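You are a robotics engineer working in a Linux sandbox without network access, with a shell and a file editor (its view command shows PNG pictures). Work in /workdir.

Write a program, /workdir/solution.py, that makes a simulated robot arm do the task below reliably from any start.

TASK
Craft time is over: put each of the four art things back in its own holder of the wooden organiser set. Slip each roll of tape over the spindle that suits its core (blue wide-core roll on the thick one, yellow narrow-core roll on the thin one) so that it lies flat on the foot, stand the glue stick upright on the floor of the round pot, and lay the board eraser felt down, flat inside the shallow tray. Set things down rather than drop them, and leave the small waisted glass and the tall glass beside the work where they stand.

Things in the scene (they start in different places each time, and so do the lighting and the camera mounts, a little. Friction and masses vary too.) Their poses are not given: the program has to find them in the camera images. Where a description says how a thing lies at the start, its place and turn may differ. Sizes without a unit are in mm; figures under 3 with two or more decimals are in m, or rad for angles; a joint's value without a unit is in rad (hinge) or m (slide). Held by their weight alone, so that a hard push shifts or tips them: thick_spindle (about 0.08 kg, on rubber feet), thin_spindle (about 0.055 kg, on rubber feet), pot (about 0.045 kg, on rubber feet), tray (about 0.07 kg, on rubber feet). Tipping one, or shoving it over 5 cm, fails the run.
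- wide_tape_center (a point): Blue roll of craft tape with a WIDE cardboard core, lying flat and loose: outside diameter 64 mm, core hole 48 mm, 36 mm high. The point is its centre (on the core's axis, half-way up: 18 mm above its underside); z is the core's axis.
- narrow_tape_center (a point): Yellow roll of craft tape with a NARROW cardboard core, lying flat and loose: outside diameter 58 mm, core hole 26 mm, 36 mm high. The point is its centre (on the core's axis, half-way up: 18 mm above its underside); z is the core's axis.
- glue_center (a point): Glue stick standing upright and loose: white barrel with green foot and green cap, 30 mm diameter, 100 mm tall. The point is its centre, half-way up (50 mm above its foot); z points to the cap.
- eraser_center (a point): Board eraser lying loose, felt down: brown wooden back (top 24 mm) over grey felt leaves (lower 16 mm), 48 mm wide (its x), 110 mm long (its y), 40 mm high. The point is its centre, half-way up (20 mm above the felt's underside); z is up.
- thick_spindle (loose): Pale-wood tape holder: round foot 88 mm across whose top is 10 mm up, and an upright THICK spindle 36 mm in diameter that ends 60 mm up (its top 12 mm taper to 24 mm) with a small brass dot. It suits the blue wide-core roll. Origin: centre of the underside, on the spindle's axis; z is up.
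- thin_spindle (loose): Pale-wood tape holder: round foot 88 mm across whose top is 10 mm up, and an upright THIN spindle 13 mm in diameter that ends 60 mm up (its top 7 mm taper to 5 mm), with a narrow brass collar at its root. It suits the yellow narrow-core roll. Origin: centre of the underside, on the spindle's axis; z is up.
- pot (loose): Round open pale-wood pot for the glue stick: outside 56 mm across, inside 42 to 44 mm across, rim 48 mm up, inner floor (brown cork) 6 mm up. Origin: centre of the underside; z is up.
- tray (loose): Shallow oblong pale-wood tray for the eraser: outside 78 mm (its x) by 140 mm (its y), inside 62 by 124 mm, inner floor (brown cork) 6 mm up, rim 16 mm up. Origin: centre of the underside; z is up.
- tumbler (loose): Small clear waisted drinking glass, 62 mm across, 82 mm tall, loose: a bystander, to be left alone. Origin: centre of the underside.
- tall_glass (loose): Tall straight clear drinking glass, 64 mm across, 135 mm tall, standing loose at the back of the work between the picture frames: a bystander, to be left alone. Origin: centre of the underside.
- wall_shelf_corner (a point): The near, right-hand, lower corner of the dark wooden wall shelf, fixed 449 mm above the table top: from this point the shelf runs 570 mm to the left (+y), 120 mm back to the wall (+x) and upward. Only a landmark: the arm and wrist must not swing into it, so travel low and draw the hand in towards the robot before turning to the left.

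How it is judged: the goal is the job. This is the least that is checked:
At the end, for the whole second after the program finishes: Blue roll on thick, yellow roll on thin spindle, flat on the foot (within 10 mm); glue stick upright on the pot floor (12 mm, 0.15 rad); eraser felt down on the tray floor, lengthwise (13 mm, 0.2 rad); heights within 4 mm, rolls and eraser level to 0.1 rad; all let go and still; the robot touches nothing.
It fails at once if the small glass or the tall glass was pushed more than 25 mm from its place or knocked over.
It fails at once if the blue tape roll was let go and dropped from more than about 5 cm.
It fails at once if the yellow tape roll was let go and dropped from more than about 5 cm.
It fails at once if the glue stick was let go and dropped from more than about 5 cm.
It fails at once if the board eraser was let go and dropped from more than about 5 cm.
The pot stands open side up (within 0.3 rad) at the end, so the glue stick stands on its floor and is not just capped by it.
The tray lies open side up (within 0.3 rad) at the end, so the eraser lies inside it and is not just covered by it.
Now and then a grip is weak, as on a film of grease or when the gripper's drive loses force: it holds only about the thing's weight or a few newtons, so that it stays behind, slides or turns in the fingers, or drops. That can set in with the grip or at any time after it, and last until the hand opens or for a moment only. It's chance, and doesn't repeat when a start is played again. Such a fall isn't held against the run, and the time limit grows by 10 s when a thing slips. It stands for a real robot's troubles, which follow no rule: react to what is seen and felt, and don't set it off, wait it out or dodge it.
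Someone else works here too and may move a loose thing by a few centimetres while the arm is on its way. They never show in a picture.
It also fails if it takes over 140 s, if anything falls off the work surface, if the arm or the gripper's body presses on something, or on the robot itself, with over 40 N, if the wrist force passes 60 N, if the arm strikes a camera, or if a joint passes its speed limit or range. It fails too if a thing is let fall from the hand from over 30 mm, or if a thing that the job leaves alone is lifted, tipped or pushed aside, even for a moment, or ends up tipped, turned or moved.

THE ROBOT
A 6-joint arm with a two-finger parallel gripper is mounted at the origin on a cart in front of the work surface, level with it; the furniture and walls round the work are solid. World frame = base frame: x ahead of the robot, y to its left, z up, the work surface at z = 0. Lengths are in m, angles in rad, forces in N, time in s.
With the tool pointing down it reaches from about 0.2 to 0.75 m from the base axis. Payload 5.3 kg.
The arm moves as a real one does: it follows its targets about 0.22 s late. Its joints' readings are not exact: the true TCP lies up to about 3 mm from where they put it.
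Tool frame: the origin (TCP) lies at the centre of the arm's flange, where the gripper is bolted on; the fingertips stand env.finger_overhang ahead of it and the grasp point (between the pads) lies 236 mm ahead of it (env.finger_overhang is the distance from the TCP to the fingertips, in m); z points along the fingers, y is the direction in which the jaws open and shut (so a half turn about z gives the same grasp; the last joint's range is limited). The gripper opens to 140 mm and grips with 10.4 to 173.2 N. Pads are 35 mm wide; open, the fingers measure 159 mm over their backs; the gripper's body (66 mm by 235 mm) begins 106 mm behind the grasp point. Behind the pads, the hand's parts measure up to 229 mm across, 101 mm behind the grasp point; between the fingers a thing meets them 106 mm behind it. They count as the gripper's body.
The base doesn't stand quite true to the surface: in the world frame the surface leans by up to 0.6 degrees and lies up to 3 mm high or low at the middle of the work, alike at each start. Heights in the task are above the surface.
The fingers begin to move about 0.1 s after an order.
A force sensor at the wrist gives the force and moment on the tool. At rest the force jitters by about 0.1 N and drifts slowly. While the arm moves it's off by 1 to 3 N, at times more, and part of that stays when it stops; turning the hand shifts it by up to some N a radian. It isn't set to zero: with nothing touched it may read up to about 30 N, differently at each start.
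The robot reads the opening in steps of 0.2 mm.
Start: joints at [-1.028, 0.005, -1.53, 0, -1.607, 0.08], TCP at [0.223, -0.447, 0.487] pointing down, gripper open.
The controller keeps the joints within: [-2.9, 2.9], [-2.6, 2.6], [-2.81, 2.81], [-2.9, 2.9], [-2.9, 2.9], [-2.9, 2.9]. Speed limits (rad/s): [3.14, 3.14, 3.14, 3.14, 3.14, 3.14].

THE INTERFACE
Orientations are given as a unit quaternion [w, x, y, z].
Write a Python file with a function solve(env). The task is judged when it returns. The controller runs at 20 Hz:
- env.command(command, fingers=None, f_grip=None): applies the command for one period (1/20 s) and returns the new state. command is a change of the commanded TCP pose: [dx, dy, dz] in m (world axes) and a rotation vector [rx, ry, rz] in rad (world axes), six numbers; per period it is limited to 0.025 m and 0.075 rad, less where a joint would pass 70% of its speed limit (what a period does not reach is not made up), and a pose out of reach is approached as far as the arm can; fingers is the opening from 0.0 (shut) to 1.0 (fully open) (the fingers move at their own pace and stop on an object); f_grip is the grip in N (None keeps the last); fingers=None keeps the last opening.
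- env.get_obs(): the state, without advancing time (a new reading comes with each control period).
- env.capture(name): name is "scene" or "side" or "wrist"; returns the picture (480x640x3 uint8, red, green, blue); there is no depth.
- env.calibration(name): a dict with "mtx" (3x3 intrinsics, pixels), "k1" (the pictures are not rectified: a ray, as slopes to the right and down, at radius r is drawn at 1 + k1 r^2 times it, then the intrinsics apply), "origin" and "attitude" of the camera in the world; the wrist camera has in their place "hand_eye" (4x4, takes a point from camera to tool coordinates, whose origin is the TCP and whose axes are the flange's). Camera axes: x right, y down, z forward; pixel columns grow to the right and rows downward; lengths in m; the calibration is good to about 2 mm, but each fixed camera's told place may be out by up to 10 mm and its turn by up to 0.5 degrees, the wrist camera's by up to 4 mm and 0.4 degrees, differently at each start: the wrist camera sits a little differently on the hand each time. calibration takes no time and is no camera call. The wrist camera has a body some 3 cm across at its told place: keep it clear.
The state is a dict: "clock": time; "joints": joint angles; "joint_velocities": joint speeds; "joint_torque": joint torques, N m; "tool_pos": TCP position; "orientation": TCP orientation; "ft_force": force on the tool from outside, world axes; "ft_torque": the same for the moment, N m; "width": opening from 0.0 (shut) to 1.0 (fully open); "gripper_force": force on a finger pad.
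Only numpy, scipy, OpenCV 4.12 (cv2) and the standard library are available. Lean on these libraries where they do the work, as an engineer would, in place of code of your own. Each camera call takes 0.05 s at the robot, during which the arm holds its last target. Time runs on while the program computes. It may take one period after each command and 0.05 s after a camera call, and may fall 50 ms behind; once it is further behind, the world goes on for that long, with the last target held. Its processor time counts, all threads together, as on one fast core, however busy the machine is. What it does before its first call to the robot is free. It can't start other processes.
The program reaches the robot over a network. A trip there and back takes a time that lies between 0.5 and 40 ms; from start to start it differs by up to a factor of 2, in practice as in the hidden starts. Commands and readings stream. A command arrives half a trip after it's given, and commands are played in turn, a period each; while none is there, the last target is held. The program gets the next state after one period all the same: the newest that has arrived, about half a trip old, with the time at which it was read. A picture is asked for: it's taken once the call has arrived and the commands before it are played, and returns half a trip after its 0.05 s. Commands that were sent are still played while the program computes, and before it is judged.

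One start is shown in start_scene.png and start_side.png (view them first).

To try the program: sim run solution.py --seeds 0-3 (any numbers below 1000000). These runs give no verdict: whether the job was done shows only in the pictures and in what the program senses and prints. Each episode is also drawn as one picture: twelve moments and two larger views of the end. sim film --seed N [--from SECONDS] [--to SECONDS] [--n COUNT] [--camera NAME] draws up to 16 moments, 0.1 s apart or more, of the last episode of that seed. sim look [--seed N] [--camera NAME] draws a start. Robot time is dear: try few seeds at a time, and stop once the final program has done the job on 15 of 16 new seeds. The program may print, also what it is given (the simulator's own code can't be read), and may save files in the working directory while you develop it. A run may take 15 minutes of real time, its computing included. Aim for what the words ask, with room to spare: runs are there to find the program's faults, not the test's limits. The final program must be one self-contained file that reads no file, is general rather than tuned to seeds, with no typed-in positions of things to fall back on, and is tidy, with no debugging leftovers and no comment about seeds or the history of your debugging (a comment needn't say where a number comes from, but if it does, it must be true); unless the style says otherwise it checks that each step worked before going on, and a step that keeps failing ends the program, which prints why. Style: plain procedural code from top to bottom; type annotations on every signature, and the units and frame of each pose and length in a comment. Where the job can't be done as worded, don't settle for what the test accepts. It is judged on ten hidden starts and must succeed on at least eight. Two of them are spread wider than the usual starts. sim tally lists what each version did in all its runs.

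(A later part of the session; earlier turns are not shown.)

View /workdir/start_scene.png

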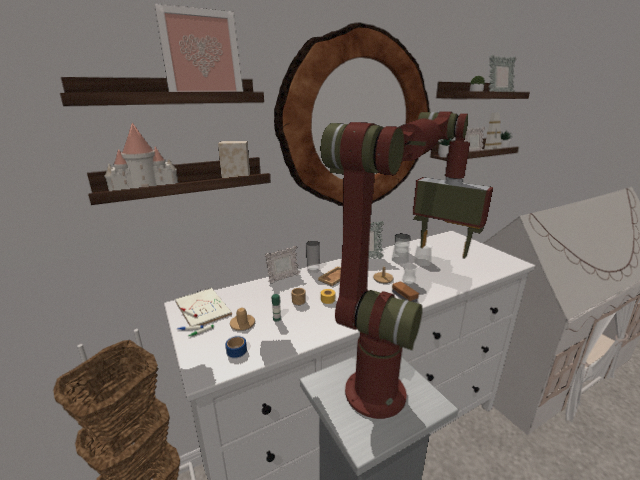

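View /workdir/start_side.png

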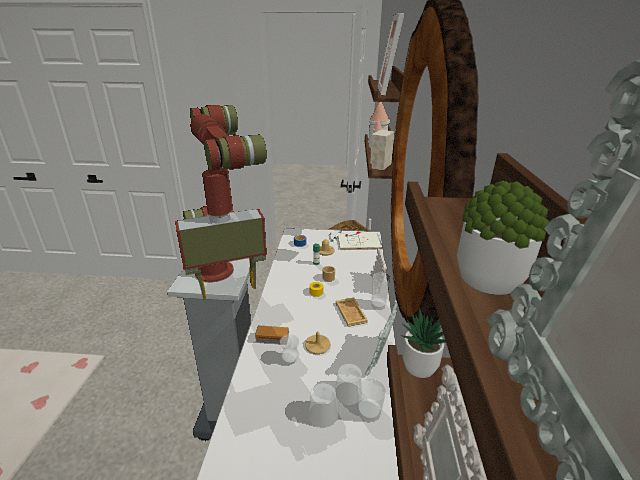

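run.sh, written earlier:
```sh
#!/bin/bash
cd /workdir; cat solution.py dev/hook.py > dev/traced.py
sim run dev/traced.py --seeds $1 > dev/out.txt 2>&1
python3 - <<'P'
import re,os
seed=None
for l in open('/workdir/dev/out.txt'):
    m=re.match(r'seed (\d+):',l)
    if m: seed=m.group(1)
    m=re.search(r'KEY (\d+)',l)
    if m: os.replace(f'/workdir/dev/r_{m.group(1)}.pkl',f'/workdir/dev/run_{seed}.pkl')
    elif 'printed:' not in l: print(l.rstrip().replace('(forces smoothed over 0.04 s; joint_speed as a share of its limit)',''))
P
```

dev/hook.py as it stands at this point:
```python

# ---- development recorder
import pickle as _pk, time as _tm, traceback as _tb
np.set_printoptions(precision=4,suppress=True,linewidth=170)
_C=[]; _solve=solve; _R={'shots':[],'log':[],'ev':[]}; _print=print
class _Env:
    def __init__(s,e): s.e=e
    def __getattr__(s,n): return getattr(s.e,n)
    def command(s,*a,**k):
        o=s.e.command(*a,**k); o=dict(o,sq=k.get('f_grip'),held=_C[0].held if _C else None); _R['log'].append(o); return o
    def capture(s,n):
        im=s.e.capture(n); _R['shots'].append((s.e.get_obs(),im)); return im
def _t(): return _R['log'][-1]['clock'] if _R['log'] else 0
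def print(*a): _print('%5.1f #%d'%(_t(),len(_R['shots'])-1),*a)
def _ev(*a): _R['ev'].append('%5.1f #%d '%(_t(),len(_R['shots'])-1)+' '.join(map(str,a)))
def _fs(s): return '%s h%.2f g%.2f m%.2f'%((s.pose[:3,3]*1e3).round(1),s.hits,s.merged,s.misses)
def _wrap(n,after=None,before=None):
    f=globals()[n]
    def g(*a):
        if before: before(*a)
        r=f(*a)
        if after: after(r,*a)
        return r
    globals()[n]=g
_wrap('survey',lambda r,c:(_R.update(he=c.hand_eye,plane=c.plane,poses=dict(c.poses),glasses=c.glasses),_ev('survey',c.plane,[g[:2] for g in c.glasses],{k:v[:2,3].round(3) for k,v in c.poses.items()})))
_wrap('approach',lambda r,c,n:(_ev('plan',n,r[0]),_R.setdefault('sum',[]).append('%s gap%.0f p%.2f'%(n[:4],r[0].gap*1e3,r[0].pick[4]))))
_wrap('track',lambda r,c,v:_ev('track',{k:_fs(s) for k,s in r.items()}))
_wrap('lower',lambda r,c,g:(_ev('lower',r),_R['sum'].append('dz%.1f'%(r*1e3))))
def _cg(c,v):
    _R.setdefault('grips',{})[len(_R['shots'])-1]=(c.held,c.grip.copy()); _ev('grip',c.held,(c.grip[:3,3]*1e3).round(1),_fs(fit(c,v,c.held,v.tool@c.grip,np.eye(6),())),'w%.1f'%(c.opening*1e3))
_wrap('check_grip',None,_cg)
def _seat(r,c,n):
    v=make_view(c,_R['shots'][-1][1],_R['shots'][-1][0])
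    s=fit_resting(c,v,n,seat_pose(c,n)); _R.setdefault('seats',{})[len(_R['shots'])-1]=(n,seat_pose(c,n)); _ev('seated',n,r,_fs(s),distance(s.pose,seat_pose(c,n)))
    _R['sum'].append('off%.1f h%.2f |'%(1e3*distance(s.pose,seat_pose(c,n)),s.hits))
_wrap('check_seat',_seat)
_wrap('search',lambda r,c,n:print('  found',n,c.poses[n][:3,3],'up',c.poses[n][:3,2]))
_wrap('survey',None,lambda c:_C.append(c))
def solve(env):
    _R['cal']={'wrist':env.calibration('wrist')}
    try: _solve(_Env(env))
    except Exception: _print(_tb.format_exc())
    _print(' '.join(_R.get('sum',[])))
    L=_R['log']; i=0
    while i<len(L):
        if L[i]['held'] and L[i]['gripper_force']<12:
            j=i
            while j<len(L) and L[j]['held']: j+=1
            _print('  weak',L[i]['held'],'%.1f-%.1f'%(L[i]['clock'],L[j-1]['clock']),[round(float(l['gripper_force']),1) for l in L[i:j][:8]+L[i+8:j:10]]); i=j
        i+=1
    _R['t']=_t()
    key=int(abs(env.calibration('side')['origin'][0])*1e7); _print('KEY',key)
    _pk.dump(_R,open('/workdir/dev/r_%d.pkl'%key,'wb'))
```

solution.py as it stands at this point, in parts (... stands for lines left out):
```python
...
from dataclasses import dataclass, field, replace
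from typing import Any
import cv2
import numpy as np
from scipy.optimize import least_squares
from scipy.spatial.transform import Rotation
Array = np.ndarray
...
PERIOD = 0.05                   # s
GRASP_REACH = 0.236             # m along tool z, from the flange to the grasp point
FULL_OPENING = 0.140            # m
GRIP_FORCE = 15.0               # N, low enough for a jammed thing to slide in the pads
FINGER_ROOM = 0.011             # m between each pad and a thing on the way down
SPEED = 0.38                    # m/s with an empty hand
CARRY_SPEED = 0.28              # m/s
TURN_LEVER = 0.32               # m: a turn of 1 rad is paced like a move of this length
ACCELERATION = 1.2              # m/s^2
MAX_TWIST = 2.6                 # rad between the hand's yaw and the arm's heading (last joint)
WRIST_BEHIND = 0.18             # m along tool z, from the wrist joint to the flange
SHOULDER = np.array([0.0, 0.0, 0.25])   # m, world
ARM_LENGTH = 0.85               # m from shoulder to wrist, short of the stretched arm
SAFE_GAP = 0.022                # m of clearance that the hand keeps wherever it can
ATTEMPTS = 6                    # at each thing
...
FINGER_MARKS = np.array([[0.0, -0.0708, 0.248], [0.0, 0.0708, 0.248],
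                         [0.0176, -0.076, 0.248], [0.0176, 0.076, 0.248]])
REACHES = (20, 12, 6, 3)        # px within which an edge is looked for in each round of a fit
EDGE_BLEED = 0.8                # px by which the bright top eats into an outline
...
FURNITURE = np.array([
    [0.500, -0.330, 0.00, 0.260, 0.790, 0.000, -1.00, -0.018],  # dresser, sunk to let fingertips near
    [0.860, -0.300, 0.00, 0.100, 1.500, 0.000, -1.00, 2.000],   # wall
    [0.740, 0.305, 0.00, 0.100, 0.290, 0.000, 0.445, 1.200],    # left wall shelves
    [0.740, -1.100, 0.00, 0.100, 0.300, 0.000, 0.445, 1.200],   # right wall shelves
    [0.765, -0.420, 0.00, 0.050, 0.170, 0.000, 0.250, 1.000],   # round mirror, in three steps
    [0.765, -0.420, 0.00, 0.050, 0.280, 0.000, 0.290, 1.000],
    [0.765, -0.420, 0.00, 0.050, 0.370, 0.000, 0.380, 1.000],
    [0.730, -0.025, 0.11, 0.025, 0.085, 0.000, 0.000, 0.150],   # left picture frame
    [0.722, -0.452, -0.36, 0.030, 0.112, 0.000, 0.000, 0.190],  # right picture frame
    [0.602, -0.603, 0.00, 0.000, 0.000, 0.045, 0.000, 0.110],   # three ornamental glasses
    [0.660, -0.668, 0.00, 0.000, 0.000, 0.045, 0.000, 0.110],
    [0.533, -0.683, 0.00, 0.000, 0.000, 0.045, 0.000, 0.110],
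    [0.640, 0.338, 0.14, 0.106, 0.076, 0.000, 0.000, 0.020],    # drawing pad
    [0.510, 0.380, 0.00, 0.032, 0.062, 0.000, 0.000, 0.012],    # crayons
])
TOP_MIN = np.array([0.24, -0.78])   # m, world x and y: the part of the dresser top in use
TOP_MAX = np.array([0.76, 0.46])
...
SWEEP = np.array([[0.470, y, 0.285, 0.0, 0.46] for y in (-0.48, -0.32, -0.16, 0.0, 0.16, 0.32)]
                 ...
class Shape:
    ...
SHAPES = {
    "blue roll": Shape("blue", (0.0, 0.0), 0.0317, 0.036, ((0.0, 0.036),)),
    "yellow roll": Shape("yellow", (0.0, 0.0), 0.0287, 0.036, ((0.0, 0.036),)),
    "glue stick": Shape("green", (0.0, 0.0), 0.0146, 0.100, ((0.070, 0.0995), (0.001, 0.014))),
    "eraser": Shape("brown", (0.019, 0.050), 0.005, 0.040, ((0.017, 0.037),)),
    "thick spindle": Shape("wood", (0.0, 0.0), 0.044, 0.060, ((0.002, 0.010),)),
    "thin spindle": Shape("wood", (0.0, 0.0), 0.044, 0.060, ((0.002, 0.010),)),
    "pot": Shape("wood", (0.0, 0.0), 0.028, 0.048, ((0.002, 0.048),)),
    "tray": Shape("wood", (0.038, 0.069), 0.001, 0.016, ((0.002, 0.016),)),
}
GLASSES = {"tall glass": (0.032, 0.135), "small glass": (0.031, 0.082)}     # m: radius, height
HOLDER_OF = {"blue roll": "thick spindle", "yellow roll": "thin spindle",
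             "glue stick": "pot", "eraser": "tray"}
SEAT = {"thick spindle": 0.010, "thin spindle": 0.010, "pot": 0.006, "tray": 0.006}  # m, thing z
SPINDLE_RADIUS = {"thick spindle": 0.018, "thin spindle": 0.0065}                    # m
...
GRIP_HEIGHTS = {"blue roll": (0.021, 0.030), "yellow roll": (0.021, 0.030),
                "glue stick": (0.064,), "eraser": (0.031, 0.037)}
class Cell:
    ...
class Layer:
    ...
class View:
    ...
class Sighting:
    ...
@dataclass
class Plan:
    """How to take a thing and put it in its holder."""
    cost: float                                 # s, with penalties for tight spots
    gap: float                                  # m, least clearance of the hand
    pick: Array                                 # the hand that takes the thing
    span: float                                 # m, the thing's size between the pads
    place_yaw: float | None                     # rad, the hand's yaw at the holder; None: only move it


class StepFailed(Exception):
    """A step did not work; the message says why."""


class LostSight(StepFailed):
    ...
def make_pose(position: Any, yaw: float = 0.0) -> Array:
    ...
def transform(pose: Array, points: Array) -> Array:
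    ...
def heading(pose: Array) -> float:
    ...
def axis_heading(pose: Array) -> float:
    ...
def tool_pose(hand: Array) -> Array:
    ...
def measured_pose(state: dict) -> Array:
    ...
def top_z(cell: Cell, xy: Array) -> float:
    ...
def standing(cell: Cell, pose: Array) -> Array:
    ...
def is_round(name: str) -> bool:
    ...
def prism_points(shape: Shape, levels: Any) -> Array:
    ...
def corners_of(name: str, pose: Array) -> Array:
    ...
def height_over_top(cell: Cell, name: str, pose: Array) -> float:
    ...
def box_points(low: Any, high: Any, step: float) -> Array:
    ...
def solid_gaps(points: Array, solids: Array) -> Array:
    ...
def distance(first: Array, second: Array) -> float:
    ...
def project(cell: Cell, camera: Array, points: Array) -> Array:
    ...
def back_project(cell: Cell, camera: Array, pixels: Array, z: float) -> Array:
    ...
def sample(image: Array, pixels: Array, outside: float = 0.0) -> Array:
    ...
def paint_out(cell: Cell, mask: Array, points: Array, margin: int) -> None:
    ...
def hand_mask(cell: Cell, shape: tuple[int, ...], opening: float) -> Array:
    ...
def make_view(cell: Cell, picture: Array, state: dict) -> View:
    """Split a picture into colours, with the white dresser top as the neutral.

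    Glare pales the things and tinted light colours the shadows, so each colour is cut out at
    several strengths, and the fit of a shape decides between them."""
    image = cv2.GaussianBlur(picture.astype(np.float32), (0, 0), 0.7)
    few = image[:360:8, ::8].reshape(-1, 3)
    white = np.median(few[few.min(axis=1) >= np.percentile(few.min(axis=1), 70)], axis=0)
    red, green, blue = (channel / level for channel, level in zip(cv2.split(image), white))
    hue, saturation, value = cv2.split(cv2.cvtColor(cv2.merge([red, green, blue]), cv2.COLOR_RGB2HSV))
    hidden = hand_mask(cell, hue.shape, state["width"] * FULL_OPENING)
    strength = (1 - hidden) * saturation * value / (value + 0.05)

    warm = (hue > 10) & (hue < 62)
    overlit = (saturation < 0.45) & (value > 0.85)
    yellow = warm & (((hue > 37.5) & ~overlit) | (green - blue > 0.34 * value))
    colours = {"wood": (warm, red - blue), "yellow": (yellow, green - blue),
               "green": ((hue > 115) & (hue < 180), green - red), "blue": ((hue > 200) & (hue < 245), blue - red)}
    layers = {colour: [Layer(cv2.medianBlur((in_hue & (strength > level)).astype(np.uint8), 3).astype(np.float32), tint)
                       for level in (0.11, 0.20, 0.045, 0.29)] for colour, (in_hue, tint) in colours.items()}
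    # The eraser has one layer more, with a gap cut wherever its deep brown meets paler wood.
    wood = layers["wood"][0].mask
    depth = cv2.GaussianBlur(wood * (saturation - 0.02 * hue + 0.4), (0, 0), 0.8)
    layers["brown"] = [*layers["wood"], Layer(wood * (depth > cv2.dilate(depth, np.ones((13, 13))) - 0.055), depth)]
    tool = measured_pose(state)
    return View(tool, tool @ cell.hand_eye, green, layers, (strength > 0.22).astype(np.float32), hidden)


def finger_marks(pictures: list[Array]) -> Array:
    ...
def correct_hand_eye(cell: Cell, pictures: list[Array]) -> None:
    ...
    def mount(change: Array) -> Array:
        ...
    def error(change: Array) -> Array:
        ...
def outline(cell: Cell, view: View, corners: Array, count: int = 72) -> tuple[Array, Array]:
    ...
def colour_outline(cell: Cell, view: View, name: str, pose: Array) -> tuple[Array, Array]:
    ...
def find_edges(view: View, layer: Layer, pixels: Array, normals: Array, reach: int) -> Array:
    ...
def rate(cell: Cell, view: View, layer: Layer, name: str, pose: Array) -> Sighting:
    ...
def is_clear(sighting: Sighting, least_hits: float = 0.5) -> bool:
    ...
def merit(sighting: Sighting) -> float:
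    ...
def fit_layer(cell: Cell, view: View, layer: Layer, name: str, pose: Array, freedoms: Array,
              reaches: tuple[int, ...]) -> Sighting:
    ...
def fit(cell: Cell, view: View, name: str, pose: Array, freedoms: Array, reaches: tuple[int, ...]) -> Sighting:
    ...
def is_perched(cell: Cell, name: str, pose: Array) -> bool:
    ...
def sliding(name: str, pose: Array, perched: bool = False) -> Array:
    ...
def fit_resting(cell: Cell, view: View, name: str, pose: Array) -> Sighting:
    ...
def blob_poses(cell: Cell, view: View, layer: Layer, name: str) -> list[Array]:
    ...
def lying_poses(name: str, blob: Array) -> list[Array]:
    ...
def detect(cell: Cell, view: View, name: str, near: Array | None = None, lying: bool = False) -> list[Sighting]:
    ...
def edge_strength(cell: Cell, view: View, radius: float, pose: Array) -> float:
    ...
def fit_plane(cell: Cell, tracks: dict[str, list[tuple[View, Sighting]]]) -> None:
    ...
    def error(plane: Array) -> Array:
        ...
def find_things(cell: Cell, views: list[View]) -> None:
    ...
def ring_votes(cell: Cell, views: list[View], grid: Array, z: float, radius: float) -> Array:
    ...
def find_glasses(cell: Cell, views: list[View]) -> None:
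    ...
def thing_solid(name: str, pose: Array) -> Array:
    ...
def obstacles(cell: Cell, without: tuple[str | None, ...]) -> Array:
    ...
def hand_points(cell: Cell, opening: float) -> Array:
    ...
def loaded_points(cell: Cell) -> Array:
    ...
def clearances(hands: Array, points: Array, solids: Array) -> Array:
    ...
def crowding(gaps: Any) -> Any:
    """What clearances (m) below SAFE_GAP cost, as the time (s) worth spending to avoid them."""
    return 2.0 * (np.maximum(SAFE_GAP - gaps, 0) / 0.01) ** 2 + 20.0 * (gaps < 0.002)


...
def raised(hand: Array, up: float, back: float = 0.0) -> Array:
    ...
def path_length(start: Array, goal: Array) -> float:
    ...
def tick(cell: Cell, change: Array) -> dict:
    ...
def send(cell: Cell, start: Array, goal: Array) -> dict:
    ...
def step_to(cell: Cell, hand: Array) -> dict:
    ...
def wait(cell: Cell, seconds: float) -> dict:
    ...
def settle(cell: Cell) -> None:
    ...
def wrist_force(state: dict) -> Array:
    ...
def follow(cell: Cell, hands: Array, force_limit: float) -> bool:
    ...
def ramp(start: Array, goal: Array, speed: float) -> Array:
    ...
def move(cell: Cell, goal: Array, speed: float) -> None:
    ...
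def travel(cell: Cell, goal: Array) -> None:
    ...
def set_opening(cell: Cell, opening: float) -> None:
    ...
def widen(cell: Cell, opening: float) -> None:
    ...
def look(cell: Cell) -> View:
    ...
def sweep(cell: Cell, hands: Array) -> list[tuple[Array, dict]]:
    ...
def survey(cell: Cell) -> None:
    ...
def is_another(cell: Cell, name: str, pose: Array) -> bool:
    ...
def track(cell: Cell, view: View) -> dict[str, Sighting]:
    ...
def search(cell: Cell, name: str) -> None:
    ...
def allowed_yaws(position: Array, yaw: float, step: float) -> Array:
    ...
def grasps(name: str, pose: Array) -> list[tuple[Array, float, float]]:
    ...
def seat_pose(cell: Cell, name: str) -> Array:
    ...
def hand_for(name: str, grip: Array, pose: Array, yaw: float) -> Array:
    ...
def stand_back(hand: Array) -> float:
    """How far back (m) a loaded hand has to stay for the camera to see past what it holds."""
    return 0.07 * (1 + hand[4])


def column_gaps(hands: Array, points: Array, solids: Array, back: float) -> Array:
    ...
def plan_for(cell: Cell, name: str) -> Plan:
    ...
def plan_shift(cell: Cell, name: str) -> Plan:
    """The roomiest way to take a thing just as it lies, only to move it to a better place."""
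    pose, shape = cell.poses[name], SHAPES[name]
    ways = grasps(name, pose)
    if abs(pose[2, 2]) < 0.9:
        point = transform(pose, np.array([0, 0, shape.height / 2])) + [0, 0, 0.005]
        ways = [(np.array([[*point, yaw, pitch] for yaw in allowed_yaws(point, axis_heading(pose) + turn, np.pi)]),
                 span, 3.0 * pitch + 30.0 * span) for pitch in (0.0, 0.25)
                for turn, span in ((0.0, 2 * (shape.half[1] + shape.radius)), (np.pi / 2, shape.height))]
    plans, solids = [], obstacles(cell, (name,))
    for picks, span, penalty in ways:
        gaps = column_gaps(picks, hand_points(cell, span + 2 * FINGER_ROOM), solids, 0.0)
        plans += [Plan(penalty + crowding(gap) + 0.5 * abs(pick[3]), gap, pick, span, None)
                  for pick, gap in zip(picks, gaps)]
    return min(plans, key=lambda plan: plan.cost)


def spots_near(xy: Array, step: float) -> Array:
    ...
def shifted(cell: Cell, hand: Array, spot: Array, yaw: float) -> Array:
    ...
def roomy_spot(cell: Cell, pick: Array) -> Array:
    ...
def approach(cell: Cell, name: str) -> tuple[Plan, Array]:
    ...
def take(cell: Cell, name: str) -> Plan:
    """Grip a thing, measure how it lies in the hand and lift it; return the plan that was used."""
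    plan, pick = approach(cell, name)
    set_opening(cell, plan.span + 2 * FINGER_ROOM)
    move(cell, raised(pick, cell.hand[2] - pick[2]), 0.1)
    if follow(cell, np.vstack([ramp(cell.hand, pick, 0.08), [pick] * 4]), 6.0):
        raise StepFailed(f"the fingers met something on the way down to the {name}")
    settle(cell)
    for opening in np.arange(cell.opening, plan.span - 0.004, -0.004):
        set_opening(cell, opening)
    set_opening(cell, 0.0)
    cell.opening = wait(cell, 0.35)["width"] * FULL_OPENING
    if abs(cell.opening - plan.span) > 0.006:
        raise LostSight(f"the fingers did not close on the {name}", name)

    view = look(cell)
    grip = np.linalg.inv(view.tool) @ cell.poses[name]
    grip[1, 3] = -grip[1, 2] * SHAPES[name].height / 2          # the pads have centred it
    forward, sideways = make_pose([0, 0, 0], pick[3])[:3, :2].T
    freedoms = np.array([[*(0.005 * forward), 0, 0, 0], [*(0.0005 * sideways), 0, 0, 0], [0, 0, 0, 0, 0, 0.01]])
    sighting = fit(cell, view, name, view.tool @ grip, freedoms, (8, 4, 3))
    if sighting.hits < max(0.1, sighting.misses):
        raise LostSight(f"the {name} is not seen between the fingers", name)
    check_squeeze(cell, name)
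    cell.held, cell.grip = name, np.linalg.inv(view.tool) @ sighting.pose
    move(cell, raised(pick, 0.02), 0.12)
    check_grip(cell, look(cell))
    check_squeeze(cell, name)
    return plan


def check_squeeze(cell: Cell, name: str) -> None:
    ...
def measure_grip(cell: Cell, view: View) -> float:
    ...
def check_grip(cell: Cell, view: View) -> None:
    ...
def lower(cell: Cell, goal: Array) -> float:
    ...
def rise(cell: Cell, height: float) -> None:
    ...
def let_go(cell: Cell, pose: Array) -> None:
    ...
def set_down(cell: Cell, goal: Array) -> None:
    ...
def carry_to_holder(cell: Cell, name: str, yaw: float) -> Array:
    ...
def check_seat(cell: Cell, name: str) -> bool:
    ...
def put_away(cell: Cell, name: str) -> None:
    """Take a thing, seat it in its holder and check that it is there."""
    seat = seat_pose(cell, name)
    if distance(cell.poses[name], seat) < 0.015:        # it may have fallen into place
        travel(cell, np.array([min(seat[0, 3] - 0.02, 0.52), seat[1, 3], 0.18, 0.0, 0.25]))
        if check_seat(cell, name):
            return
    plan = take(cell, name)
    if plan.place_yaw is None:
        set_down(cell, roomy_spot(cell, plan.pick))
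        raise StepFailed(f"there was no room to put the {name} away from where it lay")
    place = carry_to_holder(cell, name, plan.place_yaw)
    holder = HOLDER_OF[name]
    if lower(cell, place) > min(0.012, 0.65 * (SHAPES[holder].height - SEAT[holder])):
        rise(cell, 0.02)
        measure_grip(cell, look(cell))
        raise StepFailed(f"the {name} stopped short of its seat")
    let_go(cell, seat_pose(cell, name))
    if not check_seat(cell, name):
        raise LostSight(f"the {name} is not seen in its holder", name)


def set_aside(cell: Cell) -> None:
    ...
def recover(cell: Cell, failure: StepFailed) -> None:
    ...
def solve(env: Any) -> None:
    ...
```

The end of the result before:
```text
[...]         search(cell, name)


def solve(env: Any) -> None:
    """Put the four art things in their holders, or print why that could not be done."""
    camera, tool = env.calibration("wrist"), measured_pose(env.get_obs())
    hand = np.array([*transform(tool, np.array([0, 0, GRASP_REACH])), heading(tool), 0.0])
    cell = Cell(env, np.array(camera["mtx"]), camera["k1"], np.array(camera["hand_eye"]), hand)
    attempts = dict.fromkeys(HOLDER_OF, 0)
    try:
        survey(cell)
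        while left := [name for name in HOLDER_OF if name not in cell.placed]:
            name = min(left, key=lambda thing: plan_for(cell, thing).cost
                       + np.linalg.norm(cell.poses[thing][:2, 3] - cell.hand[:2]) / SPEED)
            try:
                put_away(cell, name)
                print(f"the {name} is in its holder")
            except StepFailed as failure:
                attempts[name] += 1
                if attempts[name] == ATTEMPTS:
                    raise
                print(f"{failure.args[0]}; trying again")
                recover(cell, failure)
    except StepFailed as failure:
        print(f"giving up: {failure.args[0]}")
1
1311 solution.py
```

```bash
cd /workdir; grep -n "^def \|^class \|^# ---" solution.py | awk -F'[:(]' '{printf "%s:%s; ", $1,$2}'; echo; sed -n 1,135p solution.py
```

```text
26:# ---------------------------------------------------------------------------------- the robot; 49:# ---------------------------------------------------------------------------------- the room; 75:# ---------------------------------------------------------------------------------- the things; 77:class Shape; 107:class Cell; 124:class Layer; 131:class View; 142:class Sighting; 152:class Plan; 161:class StepFailed; 165:class LostSight; 169:# ---------------------------------------------------------------------------------- geometry; 170:def make_pose; 179:def transform; 184:def heading; 189:def axis_heading; 194:def tool_pose; 203:def measured_pose; 210:def top_z; 215:def standing; 220:def is_round; 225:def prism_points; 233:def corners_of; 238:def height_over_top; 243:def box_points; 250:def solid_gaps; 264:def distance; 269:# ---------------------------------------------------------------------------------- pictures; 270:def project; 278:def back_project; 286:def sample; 291:def paint_out; 298:def hand_mask; 311:def make_view; 339:def finger_marks; 356:def correct_hand_eye; 375:# ----------------------------------------------------------------------------------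 outlines; 376:def outline; 392:def colour_outline; 404:def find_edges; 420:def rate; 433:def is_clear; 438:def merit; 443:def fit_layer; 472:def fit; 482:def is_perched; 487:def sliding; 494:def fit_resting; 499:def blob_poses; 517:def lying_poses; 525:def detect; 539:# ---------------------------------------------------------------------------------- the survey; 540:def edge_strength; 549:def fit_plane; 565:def find_things; 590:def ring_votes; 615:def find_glasses; 634:# ---------------------------------------------------------------------------------- clearance; 635:def thing_solid; 646:def obstacles; 659:def hand_points; 673:def loaded_points; 685:def clearances; 701:def crowding; 706:# ---------------------------------------------------------------------------------- motion; 707:def raised; 716:def path_length; 722:def tick; 733:def send; 739:def step_to; 745:def wait; 752:def settle; 767:def wrist_force; 772:def follow; 788:def ramp; 797:def move; 805:def travel; 837:def set_opening; 843:def widen; 856:# ---------------------------------------------------------------------------------- looking; 857:def look; 864:def sweep; 874:def survey; 892:def is_another; 898:def track; 920:def search; 942:# ---------------------------------------------------------------------------------- planning; 943:def allowed_yaws; 950:def grasps; 975:def seat_pose; 980:def hand_for; 990:def stand_back; 995:def column_gaps; 1002:def plan_for; 1025:def plan_shift; 1042:def spots_near; 1048:def shifted; 1053:def roomy_spot; 1065:# ---------------------------------------------------------------------------------- the job; 1066:def approach; 1097:def take; 1128:def check_squeeze; 1134:def measure_grip; 1150:def check_grip; 1156:def lower; 1169:def rise; 1175:def let_go; 1184:def set_down; 1192:def carry_to_holder; 1219:def check_seat; 1234:def put_away; 1256:def set_aside; 1271:def recover; 1290:def solve; 
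"""Put two tape rolls, a glue stick and a board eraser back in their holders.

The wrist camera sweeps the dresser and finds each thing by fitting its known shape to its
coloured outline. Each thing is then picked with the grasp that keeps the hand clearest of its
surroundings, measured again in the hand, lowered into its holder until the wrist feels the
seat, let go and checked in a last picture.

Lengths are in m, angles in rad, forces in N, times in s and picture coordinates in px.
  world frame  the robot's base: x ahead, y left, z up
  tool frame   origin at the flange, z along the fingers, y along the jaws, camera on the +x side
  thing frame  origin at the centre of the thing's underside, z up when it stands as it should
  pose         a 4x4 matrix from a thing's (or the camera's, or the tool's) frame to the world
  hand         [x, y, z, yaw, pitch]: the grasp point in the world, the heading of tool x, and the
               swing of the fingers about the jaw axis towards that heading (0 = straight down)
"""
from dataclasses import dataclass, field, replace
from typing import Any

import cv2
import numpy as np
from scipy.optimize import least_squares
from scipy.spatial.transform import Rotation

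Array = np.ndarray

# ---------------------------------------------------------------------------------- the robot
PERIOD = 0.05                   # s
GRASP_REACH = 0.236             # m along tool z, from the flange to the grasp point
FULL_OPENING = 0.140            # m
GRIP_FORCE = 15.0               # N, low enough for a jammed thing to slide in the pads
FINGER_ROOM = 0.011             # m between each pad and a thing on the way down
SPEED = 0.38                    # m/s with an empty hand
CARRY_SPEED = 0.28              # m/s
TURN_LEVER = 0.32               # m: a turn of 1 rad is paced like a move of this length
ACCELERATION = 1.2              # m/s^2
MAX_TWIST = 2.6                 # rad between the hand's yaw and the arm's heading (last joint)
WRIST_BEHIND = 0.18             # m along tool z, from the wrist joint to the flange
SHOULDER = np.array([0.0, 0.0, 0.25])   # m, world
ARM_LENGTH = 0.85               # m from shoulder to wrist, short of the stretched arm
SAFE_GAP = 0.022                # m of clearance that the hand keeps wherever it can
ATTEMPTS = 6                    # at each thing
# Marks on the fully open fingers (m, tool frame): the left and the right pad's edge, and the
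# outer corner of the left and the right fingertip.
FINGER_MARKS = np.array([[0.0, -0.0708, 0.248], [0.0, 0.0708, 0.248],
                         [0.0176, -0.076, 0.248], [0.0176, 0.076, 0.248]])
REACHES = (20, 12, 6, 3)        # px within which an edge is looked for in each round of a fit
EDGE_BLEED = 0.8                # px by which the bright top eats into an outline

# ---------------------------------------------------------------------------------- the room
# A solid is an upright prism with rounded corners (m and rad, world frame):
#   [centre x, centre y, yaw, half length x, half length y, corner radius, bottom z, top z]
FURNITURE = np.array([
    [0.500, -0.330, 0.00, 0.260, 0.790, 0.000, -1.00, -0.018],  # dresser, sunk to let fingertips near
    [0.860, -0.300, 0.00, 0.100, 1.500, 0.000, -1.00, 2.000],   # wall
    [0.740, 0.305, 0.00, 0.100, 0.290, 0.000, 0.445, 1.200],    # left wall shelves
    [0.740, -1.100, 0.00, 0.100, 0.300, 0.000, 0.445, 1.200],   # right wall shelves
    [0.765, -0.420, 0.00, 0.050, 0.170, 0.000, 0.250, 1.000],   # round mirror, in three steps
    [0.765, -0.420, 0.00, 0.050, 0.280, 0.000, 0.290, 1.000],
    [0.765, -0.420, 0.00, 0.050, 0.370, 0.000, 0.380, 1.000],
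    [0.730, -0.025, 0.11, 0.025, 0.085, 0.000, 0.000, 0.150],   # left picture frame
    [0.722, -0.452, -0.36, 0.030, 0.112, 0.000, 0.000, 0.190],  # right picture frame
    [0.602, -0.603, 0.00, 0.000, 0.000, 0.045, 0.000, 0.110],   # three ornamental glasses
    [0.660, -0.668, 0.00, 0.000, 0.000, 0.045, 0.000, 0.110],
    [0.533, -0.683, 0.00, 0.000, 0.000, 0.045, 0.000, 0.110],
    [0.640, 0.338, 0.14, 0.106, 0.076, 0.000, 0.000, 0.020],    # drawing pad
    [0.510, 0.380, 0.00, 0.032, 0.062, 0.000, 0.000, 0.012],    # crayons
])
TOP_MIN = np.array([0.24, -0.78])   # m, world x and y: the part of the dresser top in use
TOP_MAX = np.array([0.76, 0.46])
# Hands from which the wrist camera covers that part: the back row first, then the front row.
SWEEP = np.array([[0.470, y, 0.285, 0.0, 0.46] for y in (-0.48, -0.32, -0.16, 0.0, 0.16, 0.32)]
                 + [[0.335, y, 0.245, 0.0, 0.0] for y in (0.34, 0.12, -0.10, -0.32, -0.54)])


# ---------------------------------------------------------------------------------- the things
@dataclass(frozen=True)
class Shape:
    """An upright prism with rounded corners; lengths in m, thing frame."""
    colour: str
    half: tuple[float, float]                   # half lengths in x and y, less the corner radius
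    radius: float
    height: float
    bands: tuple[tuple[float, float], ...]      # ranges of z that show the colour, main one first


SHAPES = {
    "blue roll": Shape("blue", (0.0, 0.0), 0.0317, 0.036, ((0.0, 0.036),)),
    "yellow roll": Shape("yellow", (0.0, 0.0), 0.0287, 0.036, ((0.0, 0.036),)),
    "glue stick": Shape("green", (0.0, 0.0), 0.0146, 0.100, ((0.070, 0.0995), (0.001, 0.014))),
    "eraser": Shape("brown", (0.019, 0.050), 0.005, 0.040, ((0.017, 0.037),)),
    "thick spindle": Shape("wood", (0.0, 0.0), 0.044, 0.060, ((0.002, 0.010),)),
    "thin spindle": Shape("wood", (0.0, 0.0), 0.044, 0.060, ((0.002, 0.010),)),
    "pot": Shape("wood", (0.0, 0.0), 0.028, 0.048, ((0.002, 0.048),)),
    "tray": Shape("wood", (0.038, 0.069), 0.001, 0.016, ((0.002, 0.016),)),
}
GLASSES = {"tall glass": (0.032, 0.135), "small glass": (0.031, 0.082)}     # m: radius, height
HOLDER_OF = {"blue roll": "thick spindle", "yellow roll": "thin spindle",
             "glue stick": "pot", "eraser": "tray"}
SEAT = {"thick spindle": 0.010, "thin spindle": 0.010, "pot": 0.006, "tray": 0.006}  # m, thing z
SPINDLE_RADIUS = {"thick spindle": 0.018, "thin spindle": 0.0065}                    # m
# Heights at which the grasp point may take each thing (m, thing z), the preferred one first.
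GRIP_HEIGHTS = {"blue roll": (0.021, 0.030), "yellow roll": (0.021, 0.030),
                "glue stick": (0.064,), "eraser": (0.031, 0.037)}


@dataclass
class Cell:
    """What the program knows about the robot and the scene."""
    env: Any
    matrix: Array                               # px, wrist camera intrinsics
    k1: float
    hand_eye: Array                             # 4x4, camera frame to tool frame
    hand: Array                                 # the hand last commanded
    plane: Array = field(default_factory=lambda: np.zeros(3))   # top: z = plane . [1, x, y], world
    poses: dict[str, Array] = field(default_factory=dict)       # poses of things and holders
    glasses: list[Array] = field(default_factory=list)          # solids
    placed: set[str] = field(default_factory=set)
    opening: float = FULL_OPENING               # m, between the pads
    held: str | None = None
    grip: Array | None = None                   # 4x4, the held thing's frame to the tool frame


@dataclass
class Layer:
    """One way of telling a colour from its surroundings in a picture."""
    mask: Array                                 # 1 where a pixel has the colour
    tint: Array                                 # how much of the colour a pixel has


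@dataclass
class View:
    """One wrist picture, split into colours."""
    tool: Array                                 # pose of the tool
    camera: Array                               # pose of the camera
    grey: Array
```

```bash
cd /workdir; python3 - <<'E'
exec(open('dev/ed.py').read())
rep("# N, low enough for a jammed thing to slide in the pads","# N")
rep("ATTEMPTS = 6 ","LEAST_GAP = 0.002               # m of clearance without which it does not go\nATTEMPTS = 6 ")
rep("(gaps < 0.002)","(gaps < LEAST_GAP)")
rep("    place_yaw: float | None                     # rad, the hand's yaw at the holder; None: only move it\n","    direct: bool                                # False if this grasp only serves to move it elsewhere\n")
rep("return 0.07 * (1 + hand[4])","return 0.07 * (1 + hand[4])")
fn('plan_for','''
def pick_gaps(cell: Cell, name: str, picks: Array, span: float) -> Array:
    """Clearance (m) of each hand that takes a thing with a span (m) between the pads."""
    in_holder = distance(cell.poses[name], seat_pose(cell, name)) < 0.03
    solids = obstacles(cell, (name, HOLDER_OF[name]) if in_holder else (name,))
    return column_gaps(picks, hand_points(cell, span + 2 * FINGER_ROOM), solids, 0.0)


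def placings(cell: Cell, name: str, grip: Array, span: float) -> tuple[Array, Array]:
    """The hands that seat a thing held with a grip (4x4, thing frame to tool frame) and a span (m)
    between the pads, and their clearances (m)."""
    seat, solids = seat_pose(cell, name), obstacles(cell, (name, HOLDER_OF[name]))
    yaws = allowed_yaws(seat[:3, 3], hand_for(name, grip, seat, 0.0)[3], np.pi / 12 if is_round(name) else np.pi)
    places = np.array([hand_for(name, grip, seat, yaw) for yaw in yaws])
    return places, column_gaps(places, hand_points(cell, span + FINGER_ROOM), solids, stand_back(places[0]))


def placing_costs(places: Array, gaps: Array, yaw: Any) -> Array:
    """What it costs (s) to seat a thing with each of some hands of given clearances (m), coming from
    a yaw (rad); the camera is best left facing away from the robot."""
    return crowding(gaps) + 0.5 * np.abs(places[:, 3] - yaw) + 0.25 * np.abs(places[:, 3])


def plan_for(cell: Cell, name: str) -> Plan:
    """The quickest way to take a thing and put it away that leaves the hand room at both ends."""
    pose, best = cell.poses[name], Plan(np.inf, 0.0, cell.hand, 0.0, True)
    for picks, span, penalty in sorted(grasps(name, pose), key=lambda way: way[2]):
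        if penalty >= best.cost:
            break
        at_thing = pick_gaps(cell, name, picks, span)
        places, at_holder = placings(cell, name, np.linalg.inv(tool_pose(picks[0])) @ pose, span)
        picking = penalty + crowding(at_thing) + 0.5 * np.abs(picks[:, 3] - cell.hand[3])
        costs = picking[:, None] + placing_costs(places, at_holder, picks[:, 3:4])
        i, j = np.unravel_index(costs.argmin(), costs.shape)
        if costs[i, j] < best.cost:
            best = Plan(costs[i, j], min(at_thing[i], at_holder[j]), picks[i], span, True)
    return best
''')
rep('''    plans, solids = [], obstacles(cell, (name,))
    for picks, span, penalty in ways:
        gaps = column_gaps(picks, hand_points(cell, span + 2 * FINGER_ROOM), solids, 0.0)
        plans += [Plan(penalty + crowding(gap) + 0.5 * abs(pick[3]), gap, pick, span, None)
                  for pick, gap in zip(picks, gaps)]
''','''    plans = [Plan(penalty + crowding(gap) + 0.5 * abs(pick[3]), gap, pick, span, False)
             for picks, span, penalty in ways for pick, gap in zip(picks, pick_gaps(cell, name, picks, span))]
''')
fn('approach','''
def followed(name: str, pick: Array, before: Array, after: Array) -> Array:
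    """A hand moved along with a thing whose pose has changed a little."""
    turn = 0.0
    if not is_round(name) or abs(after[2, 2]) < 0.9:
        turn = np.arctan2(after[1, 1], after[0, 1]) - np.arctan2(before[1, 1], before[0, 1])
        turn = (turn + np.pi / 2) % np.pi - np.pi / 2
    return np.r_[transform(make_pose(after[:3, 3], turn), pick[:3] - before[:3, 3]), pick[3] + turn, pick[4]]


def approach(cell: Cell, name: str) -> Plan:
    """Bring the open fingers to just above a thing, planning anew if it or its neighbours moved."""
    for _ in range(3):
        plan, planned = plan_for(cell, name), cell.poses[name]
        if plan.gap < LEAST_GAP:
            plan = plan_shift(cell, name)
        if plan.gap < LEAST_GAP:
            raise StepFailed(f"there is no room for the hand at the {name}")
        pick, top = plan.pick, thing_solid(name, planned)[7]
        opening = max(plan.span + 2 * FINGER_ROOM, 0.075)       # m, wide enough to see between
        set_opening(cell, min(opening, cell.opening))
        for height in (0.07, 0.03):             # m, of the grasp point above the thing
            travel(cell, raised(pick, top + height - pick[2]))
            widen(cell, opening)
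            if name not in track(cell, look(cell)):
                raise LostSight(f"the {name} is not where it was", name)
            pick = followed(name, plan.pick, planned, cell.poses[name])
            squeezed = pick_gaps(cell, name, pick[None], plan.span)[0] < min(0.012, plan.gap / 2)
            if squeezed or path_length(plan.pick, pick) > 0.012:
                break
        else:
            return replace(plan, pick=pick)
    raise StepFailed(f"the {name} keeps moving")
''')
rep("    plan, pick = approach(cell, name)\n","    plan = approach(cell, name)\n    pick = plan.pick\n")
fn('carry_to_holder','''
def carry_to_holder(cell: Cell, name: str) -> Array:
    """Carry the held thing to just above its holder, planning anew if the holder moved; return the
    hand that seats the thing."""
    holder = HOLDER_OF[name]
    above = SHAPES[holder].height - SEAT[holder] + 0.025        # m, from the seat to clear of the holder
    for _ in range(3):
        places, gaps = placings(cell, name, cell.grip, cell.opening)
        best = placing_costs(places, gaps, cell.hand[3]).argmin()
        if gaps[best] < LEAST_GAP:
            raise StepFailed(f"there is no room for the hand at the {holder}")
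        place, expected = places[best], cell.poses[holder]
        travel(cell, raised(place, above + 0.005, stand_back(place)))
        view = look(cell)
        check_grip(cell, view)
        if holder not in track(cell, view):
            raise LostSight(f"the {holder} is not where it was", holder)
        if distance(cell.poses[holder], expected) > 0.008:
            continue
        expected = cell.poses[holder]
        travel(cell, raised(hand_for(name, cell.grip, seat_pose(cell, name), place[3]), above))
        view = look(cell)
        check_grip(cell, view)
        track(cell, view)
        if distance(cell.poses[holder], expected) < 0.004:
            cell.poses[holder] = expected       # the view from further back showed more of it
            place = hand_for(name, cell.grip, seat_pose(cell, name), place[3])
            move(cell, raised(place, cell.hand[2] - place[2]), 0.05)
            return place
    raise StepFailed(f"the {holder} keeps moving")
''')
rep('''            return
    plan = take(cell, name)
    if plan.place_yaw is None:''','''            return
        if cell.poses[name][2, 2] > 0.9:
            cell.poses[name][2, 3] = max(cell.poses[name][2, 3], seat[2, 3])
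    plan = take(cell, name)
    if not plan.direct:''')
rep("carry_to_holder(cell, name, plan.place_yaw)","carry_to_holder(cell, name)")
rep('''    layers = {colour: [Layer(cv2.medianBlur((in_hue & (strength > level)).astype(np.uint8), 3).astype(np.float32), tint)
''','''    layers = {colour: [Layer(cv2.medianBlur((in_hue & (strength > level)).astype(np.uint8), 3).astype("f4"), tint)
''') if False else None
save()
h=open('dev/hook.py').read()
h=h.replace("_ev('plan',n,r[0])","_ev('plan',n,r)").replace("r[0].gap*1e3,r[0].pick[4]","r.gap*1e3,r.pick[4]")
open('dev/hook.py','w').write(h)
E
awk 'length>120' solution.py; dev/run.sh 100-107
```

```text
seed 100: ran (71.54 s, 2.99 s of it while the program computed)
  peaks : {'wrist_N': 11.24, 'joint_speed': 0.5}
     30.0 #17 the glue stick is in its holder
     43.5 #24 the yellow roll is in its holder
     56.9 #31 the blue roll is in its holder
     70.0 #38 the eraser is in its holder
    glue gap46 p0.00 dz0.6 off1.4 h1.00 | yell gap23 p0.00 dz-0.3 off1.7 h0.93 | blue gap25 p0.00 dz2.4 off0.9 h1.00 | eras gap11 p0.25 dz1.5 off0.5 h0.99 |
seed 101: ran (70.05 s, 3.04 s of it while the program computed)
  peaks : {'wrist_N': 10.54, 'joint_speed': 0.36}
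     31.3 #17 the glue stick is in its holder
     43.8 #24 the yellow roll is in its holder
     55.8 #31 the blue roll is in its holder
     68.5 #38 the eraser is in its holder
    glue gap25 p0.00 dz-0.3 off1.5 h1.00 | yell gap22 p0.00 dz-6.0 off1.9 h1.00 | blue gap22 p0.25 dz-0.3 off1.3 h1.00 | eras gap35 p0.00 dz-6.0 off0.9 h1.00 |
      weak yellow roll 40.6-42.0 [11.1, 4.9, 4.5, 4.5, 4.5, 4.5, 4.5, 4.5, 4.5, 4.5]
seed 102: stopped at 55.98 s: the arm or the gripper's body pressed on something with over 40 N (arm wrist1 on shelf_1_c2) (55.98 s, 2.61 s of it while the program computed)
  peaks : {'wrist_N': 12.67, 'joint_speed': 0.36}; upsets: ['wide_tape was moved 26 mm at 24.0 s']
     30.0 #17 the glue stick is in its holder
     34.8 #20 the grip on the yellow roll is weak; trying again
     47.7 #27 the yellow roll is in its holder
seed 103: ran (71.26 s, 3.17 s of it while the program computed)
  peaks : {'wrist_N': 10.26, 'joint_speed': 0.36}; upsets: ['wide_tape was moved 18 mm at 18.7 s']
     30.5 #17 the yellow roll is in its holder
     43.6 #24 the glue stick is in its holder
     56.9 #31 the blue roll is in its holder
     69.8 #38 the eraser is in its holder
    yell gap26 p0.00 dz0.2 off2.0 h0.97 | glue gap23 p0.00 dz-0.3 off1.6 h1.00 | blue gap26 p0.25 dz1.5 off0.9 h1.00 | eras gap34 p0.00 dz0.2 off0.5 h0.79 |
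seed 104: ran (75.18 s, 3.6 s of it while the program computed)
  peaks : {'wrist_N': 9.33, 'joint_speed': 0.58}
     34.8 #17 the glue stick is in its holder
     47.7 #24 the yellow roll is in its holder
     60.3 #31 the blue roll is in its holder
     73.7 #38 the eraser is in its holder
    glue gap28 p0.00 dz-3.4 off2.7 h1.00 | yell gap21 p0.25 dz0.6 off1.3 h1.00 | blue gap21 p0.50 dz-0.7 off2.2 h1.00 | eras gap35 p0.25 dz2.8 off1.8 h1.00 |
seed 105: ran (71.91 s, 3.23 s of it while the program computed)
  peaks : {'wrist_N': 13.97, 'joint_speed': 0.39}; upsets: ['wide_tape was moved 29 mm at 25.6 s']
     31.1 #17 the yellow roll is in its holder
     42.9 #24 the glue stick is in its holder
     57.8 #31 the blue roll is in its holder
     70.5 #38 the eraser is in its holder
    yell gap26 p0.00 dz0.6 off1.4 h1.00 | glue gap40 p0.25 dz0.6 off2.0 h1.00 | blue gap11 p0.00 dz-0.7 off1.4 h1.00 | eras gap32 p0.25 dz2.4 off1.2 h0.99 |
seed 106: ran (71.28 s, 4.63 s of it while the program computed)
  peaks : {'wrist_N': 9.46, 'joint_speed': 0.36}
     31.5 #17 the blue roll is in its holder
     45.0 #24 the glue stick is in its holder
     47.9 #25 the yellow roll is not where it was; trying again
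     51.2 #27   found yellow roll [ 0.386   0.3403 -0.0021] up [0. 0. 1.]
     52.8 #28 the yellow roll is not where it was; trying again
     54.9 #29   found yellow roll [ 0.3861  0.3396 -0.0021] up [0. 0. 1.]
     56.5 #30 the yellow roll is not where it was; trying again
     59.9 #32   found yellow roll [ 0.386   0.3404 -0.0021] up [0. 0. 1.]
     61.4 #33 the yellow roll is not where it was; trying again
     64.7 #35   found yellow roll [ 0.386   0.3403 -0.0021] up [0. 0. 1.]
     66.3 #36 the yellow roll is not where it was; trying again
     68.3 #37   found yellow roll [ 0.3861  0.3396 -0.0021] up [0. 0. 1.]
     69.8 #38 giving up: the yellow roll is not where it was
    blue gap22 p0.00 dz-6.0 off1.2 h1.00 | glue gap36 p0.00 dz0.2 off0.7 h1.00 |
seed 107: ran (74.15 s, 2.28 s of it while the program computed)
  peaks : {'wrist_N': 11.39, 'joint_speed': 0.39}
     29.5 #17 the yellow roll is in its holder
     42.8 #24 the glue stick is in its holder
     58.4 #31 the eraser is in its holder
     72.7 #38 the blue roll is in its holder
    yell gap20 p0.00 dz0.6 off1.7 h0.92 | glue gap29 p0.25 dz0.6 off2.0 h1.00 | eras gap33 p0.00 dz0.6 off0.7 h1.00 | blue gap22 p0.25 dz1.0 off1.4 h1.00 |
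seed 100 drawn, picture: /workdir/pics/film_39_100.png
seed 101 drawn, picture: /workdir/pics/film_39_101.png
seed 102 drawn, picture: /workdir/pics/film_39_102.png
seed 103 drawn, picture: /workdir/pics/film_39_103.png
seed 104 drawn, picture: /workdir/pics/film_39_104.png
seed 105 drawn, picture: /workdir/pics/film_39_105.png
seed 106 drawn, picture: /workdir/pics/film_39_106.png
seed 107 drawn, picture: /workdir/pics/film_39_107.png
8 run
```

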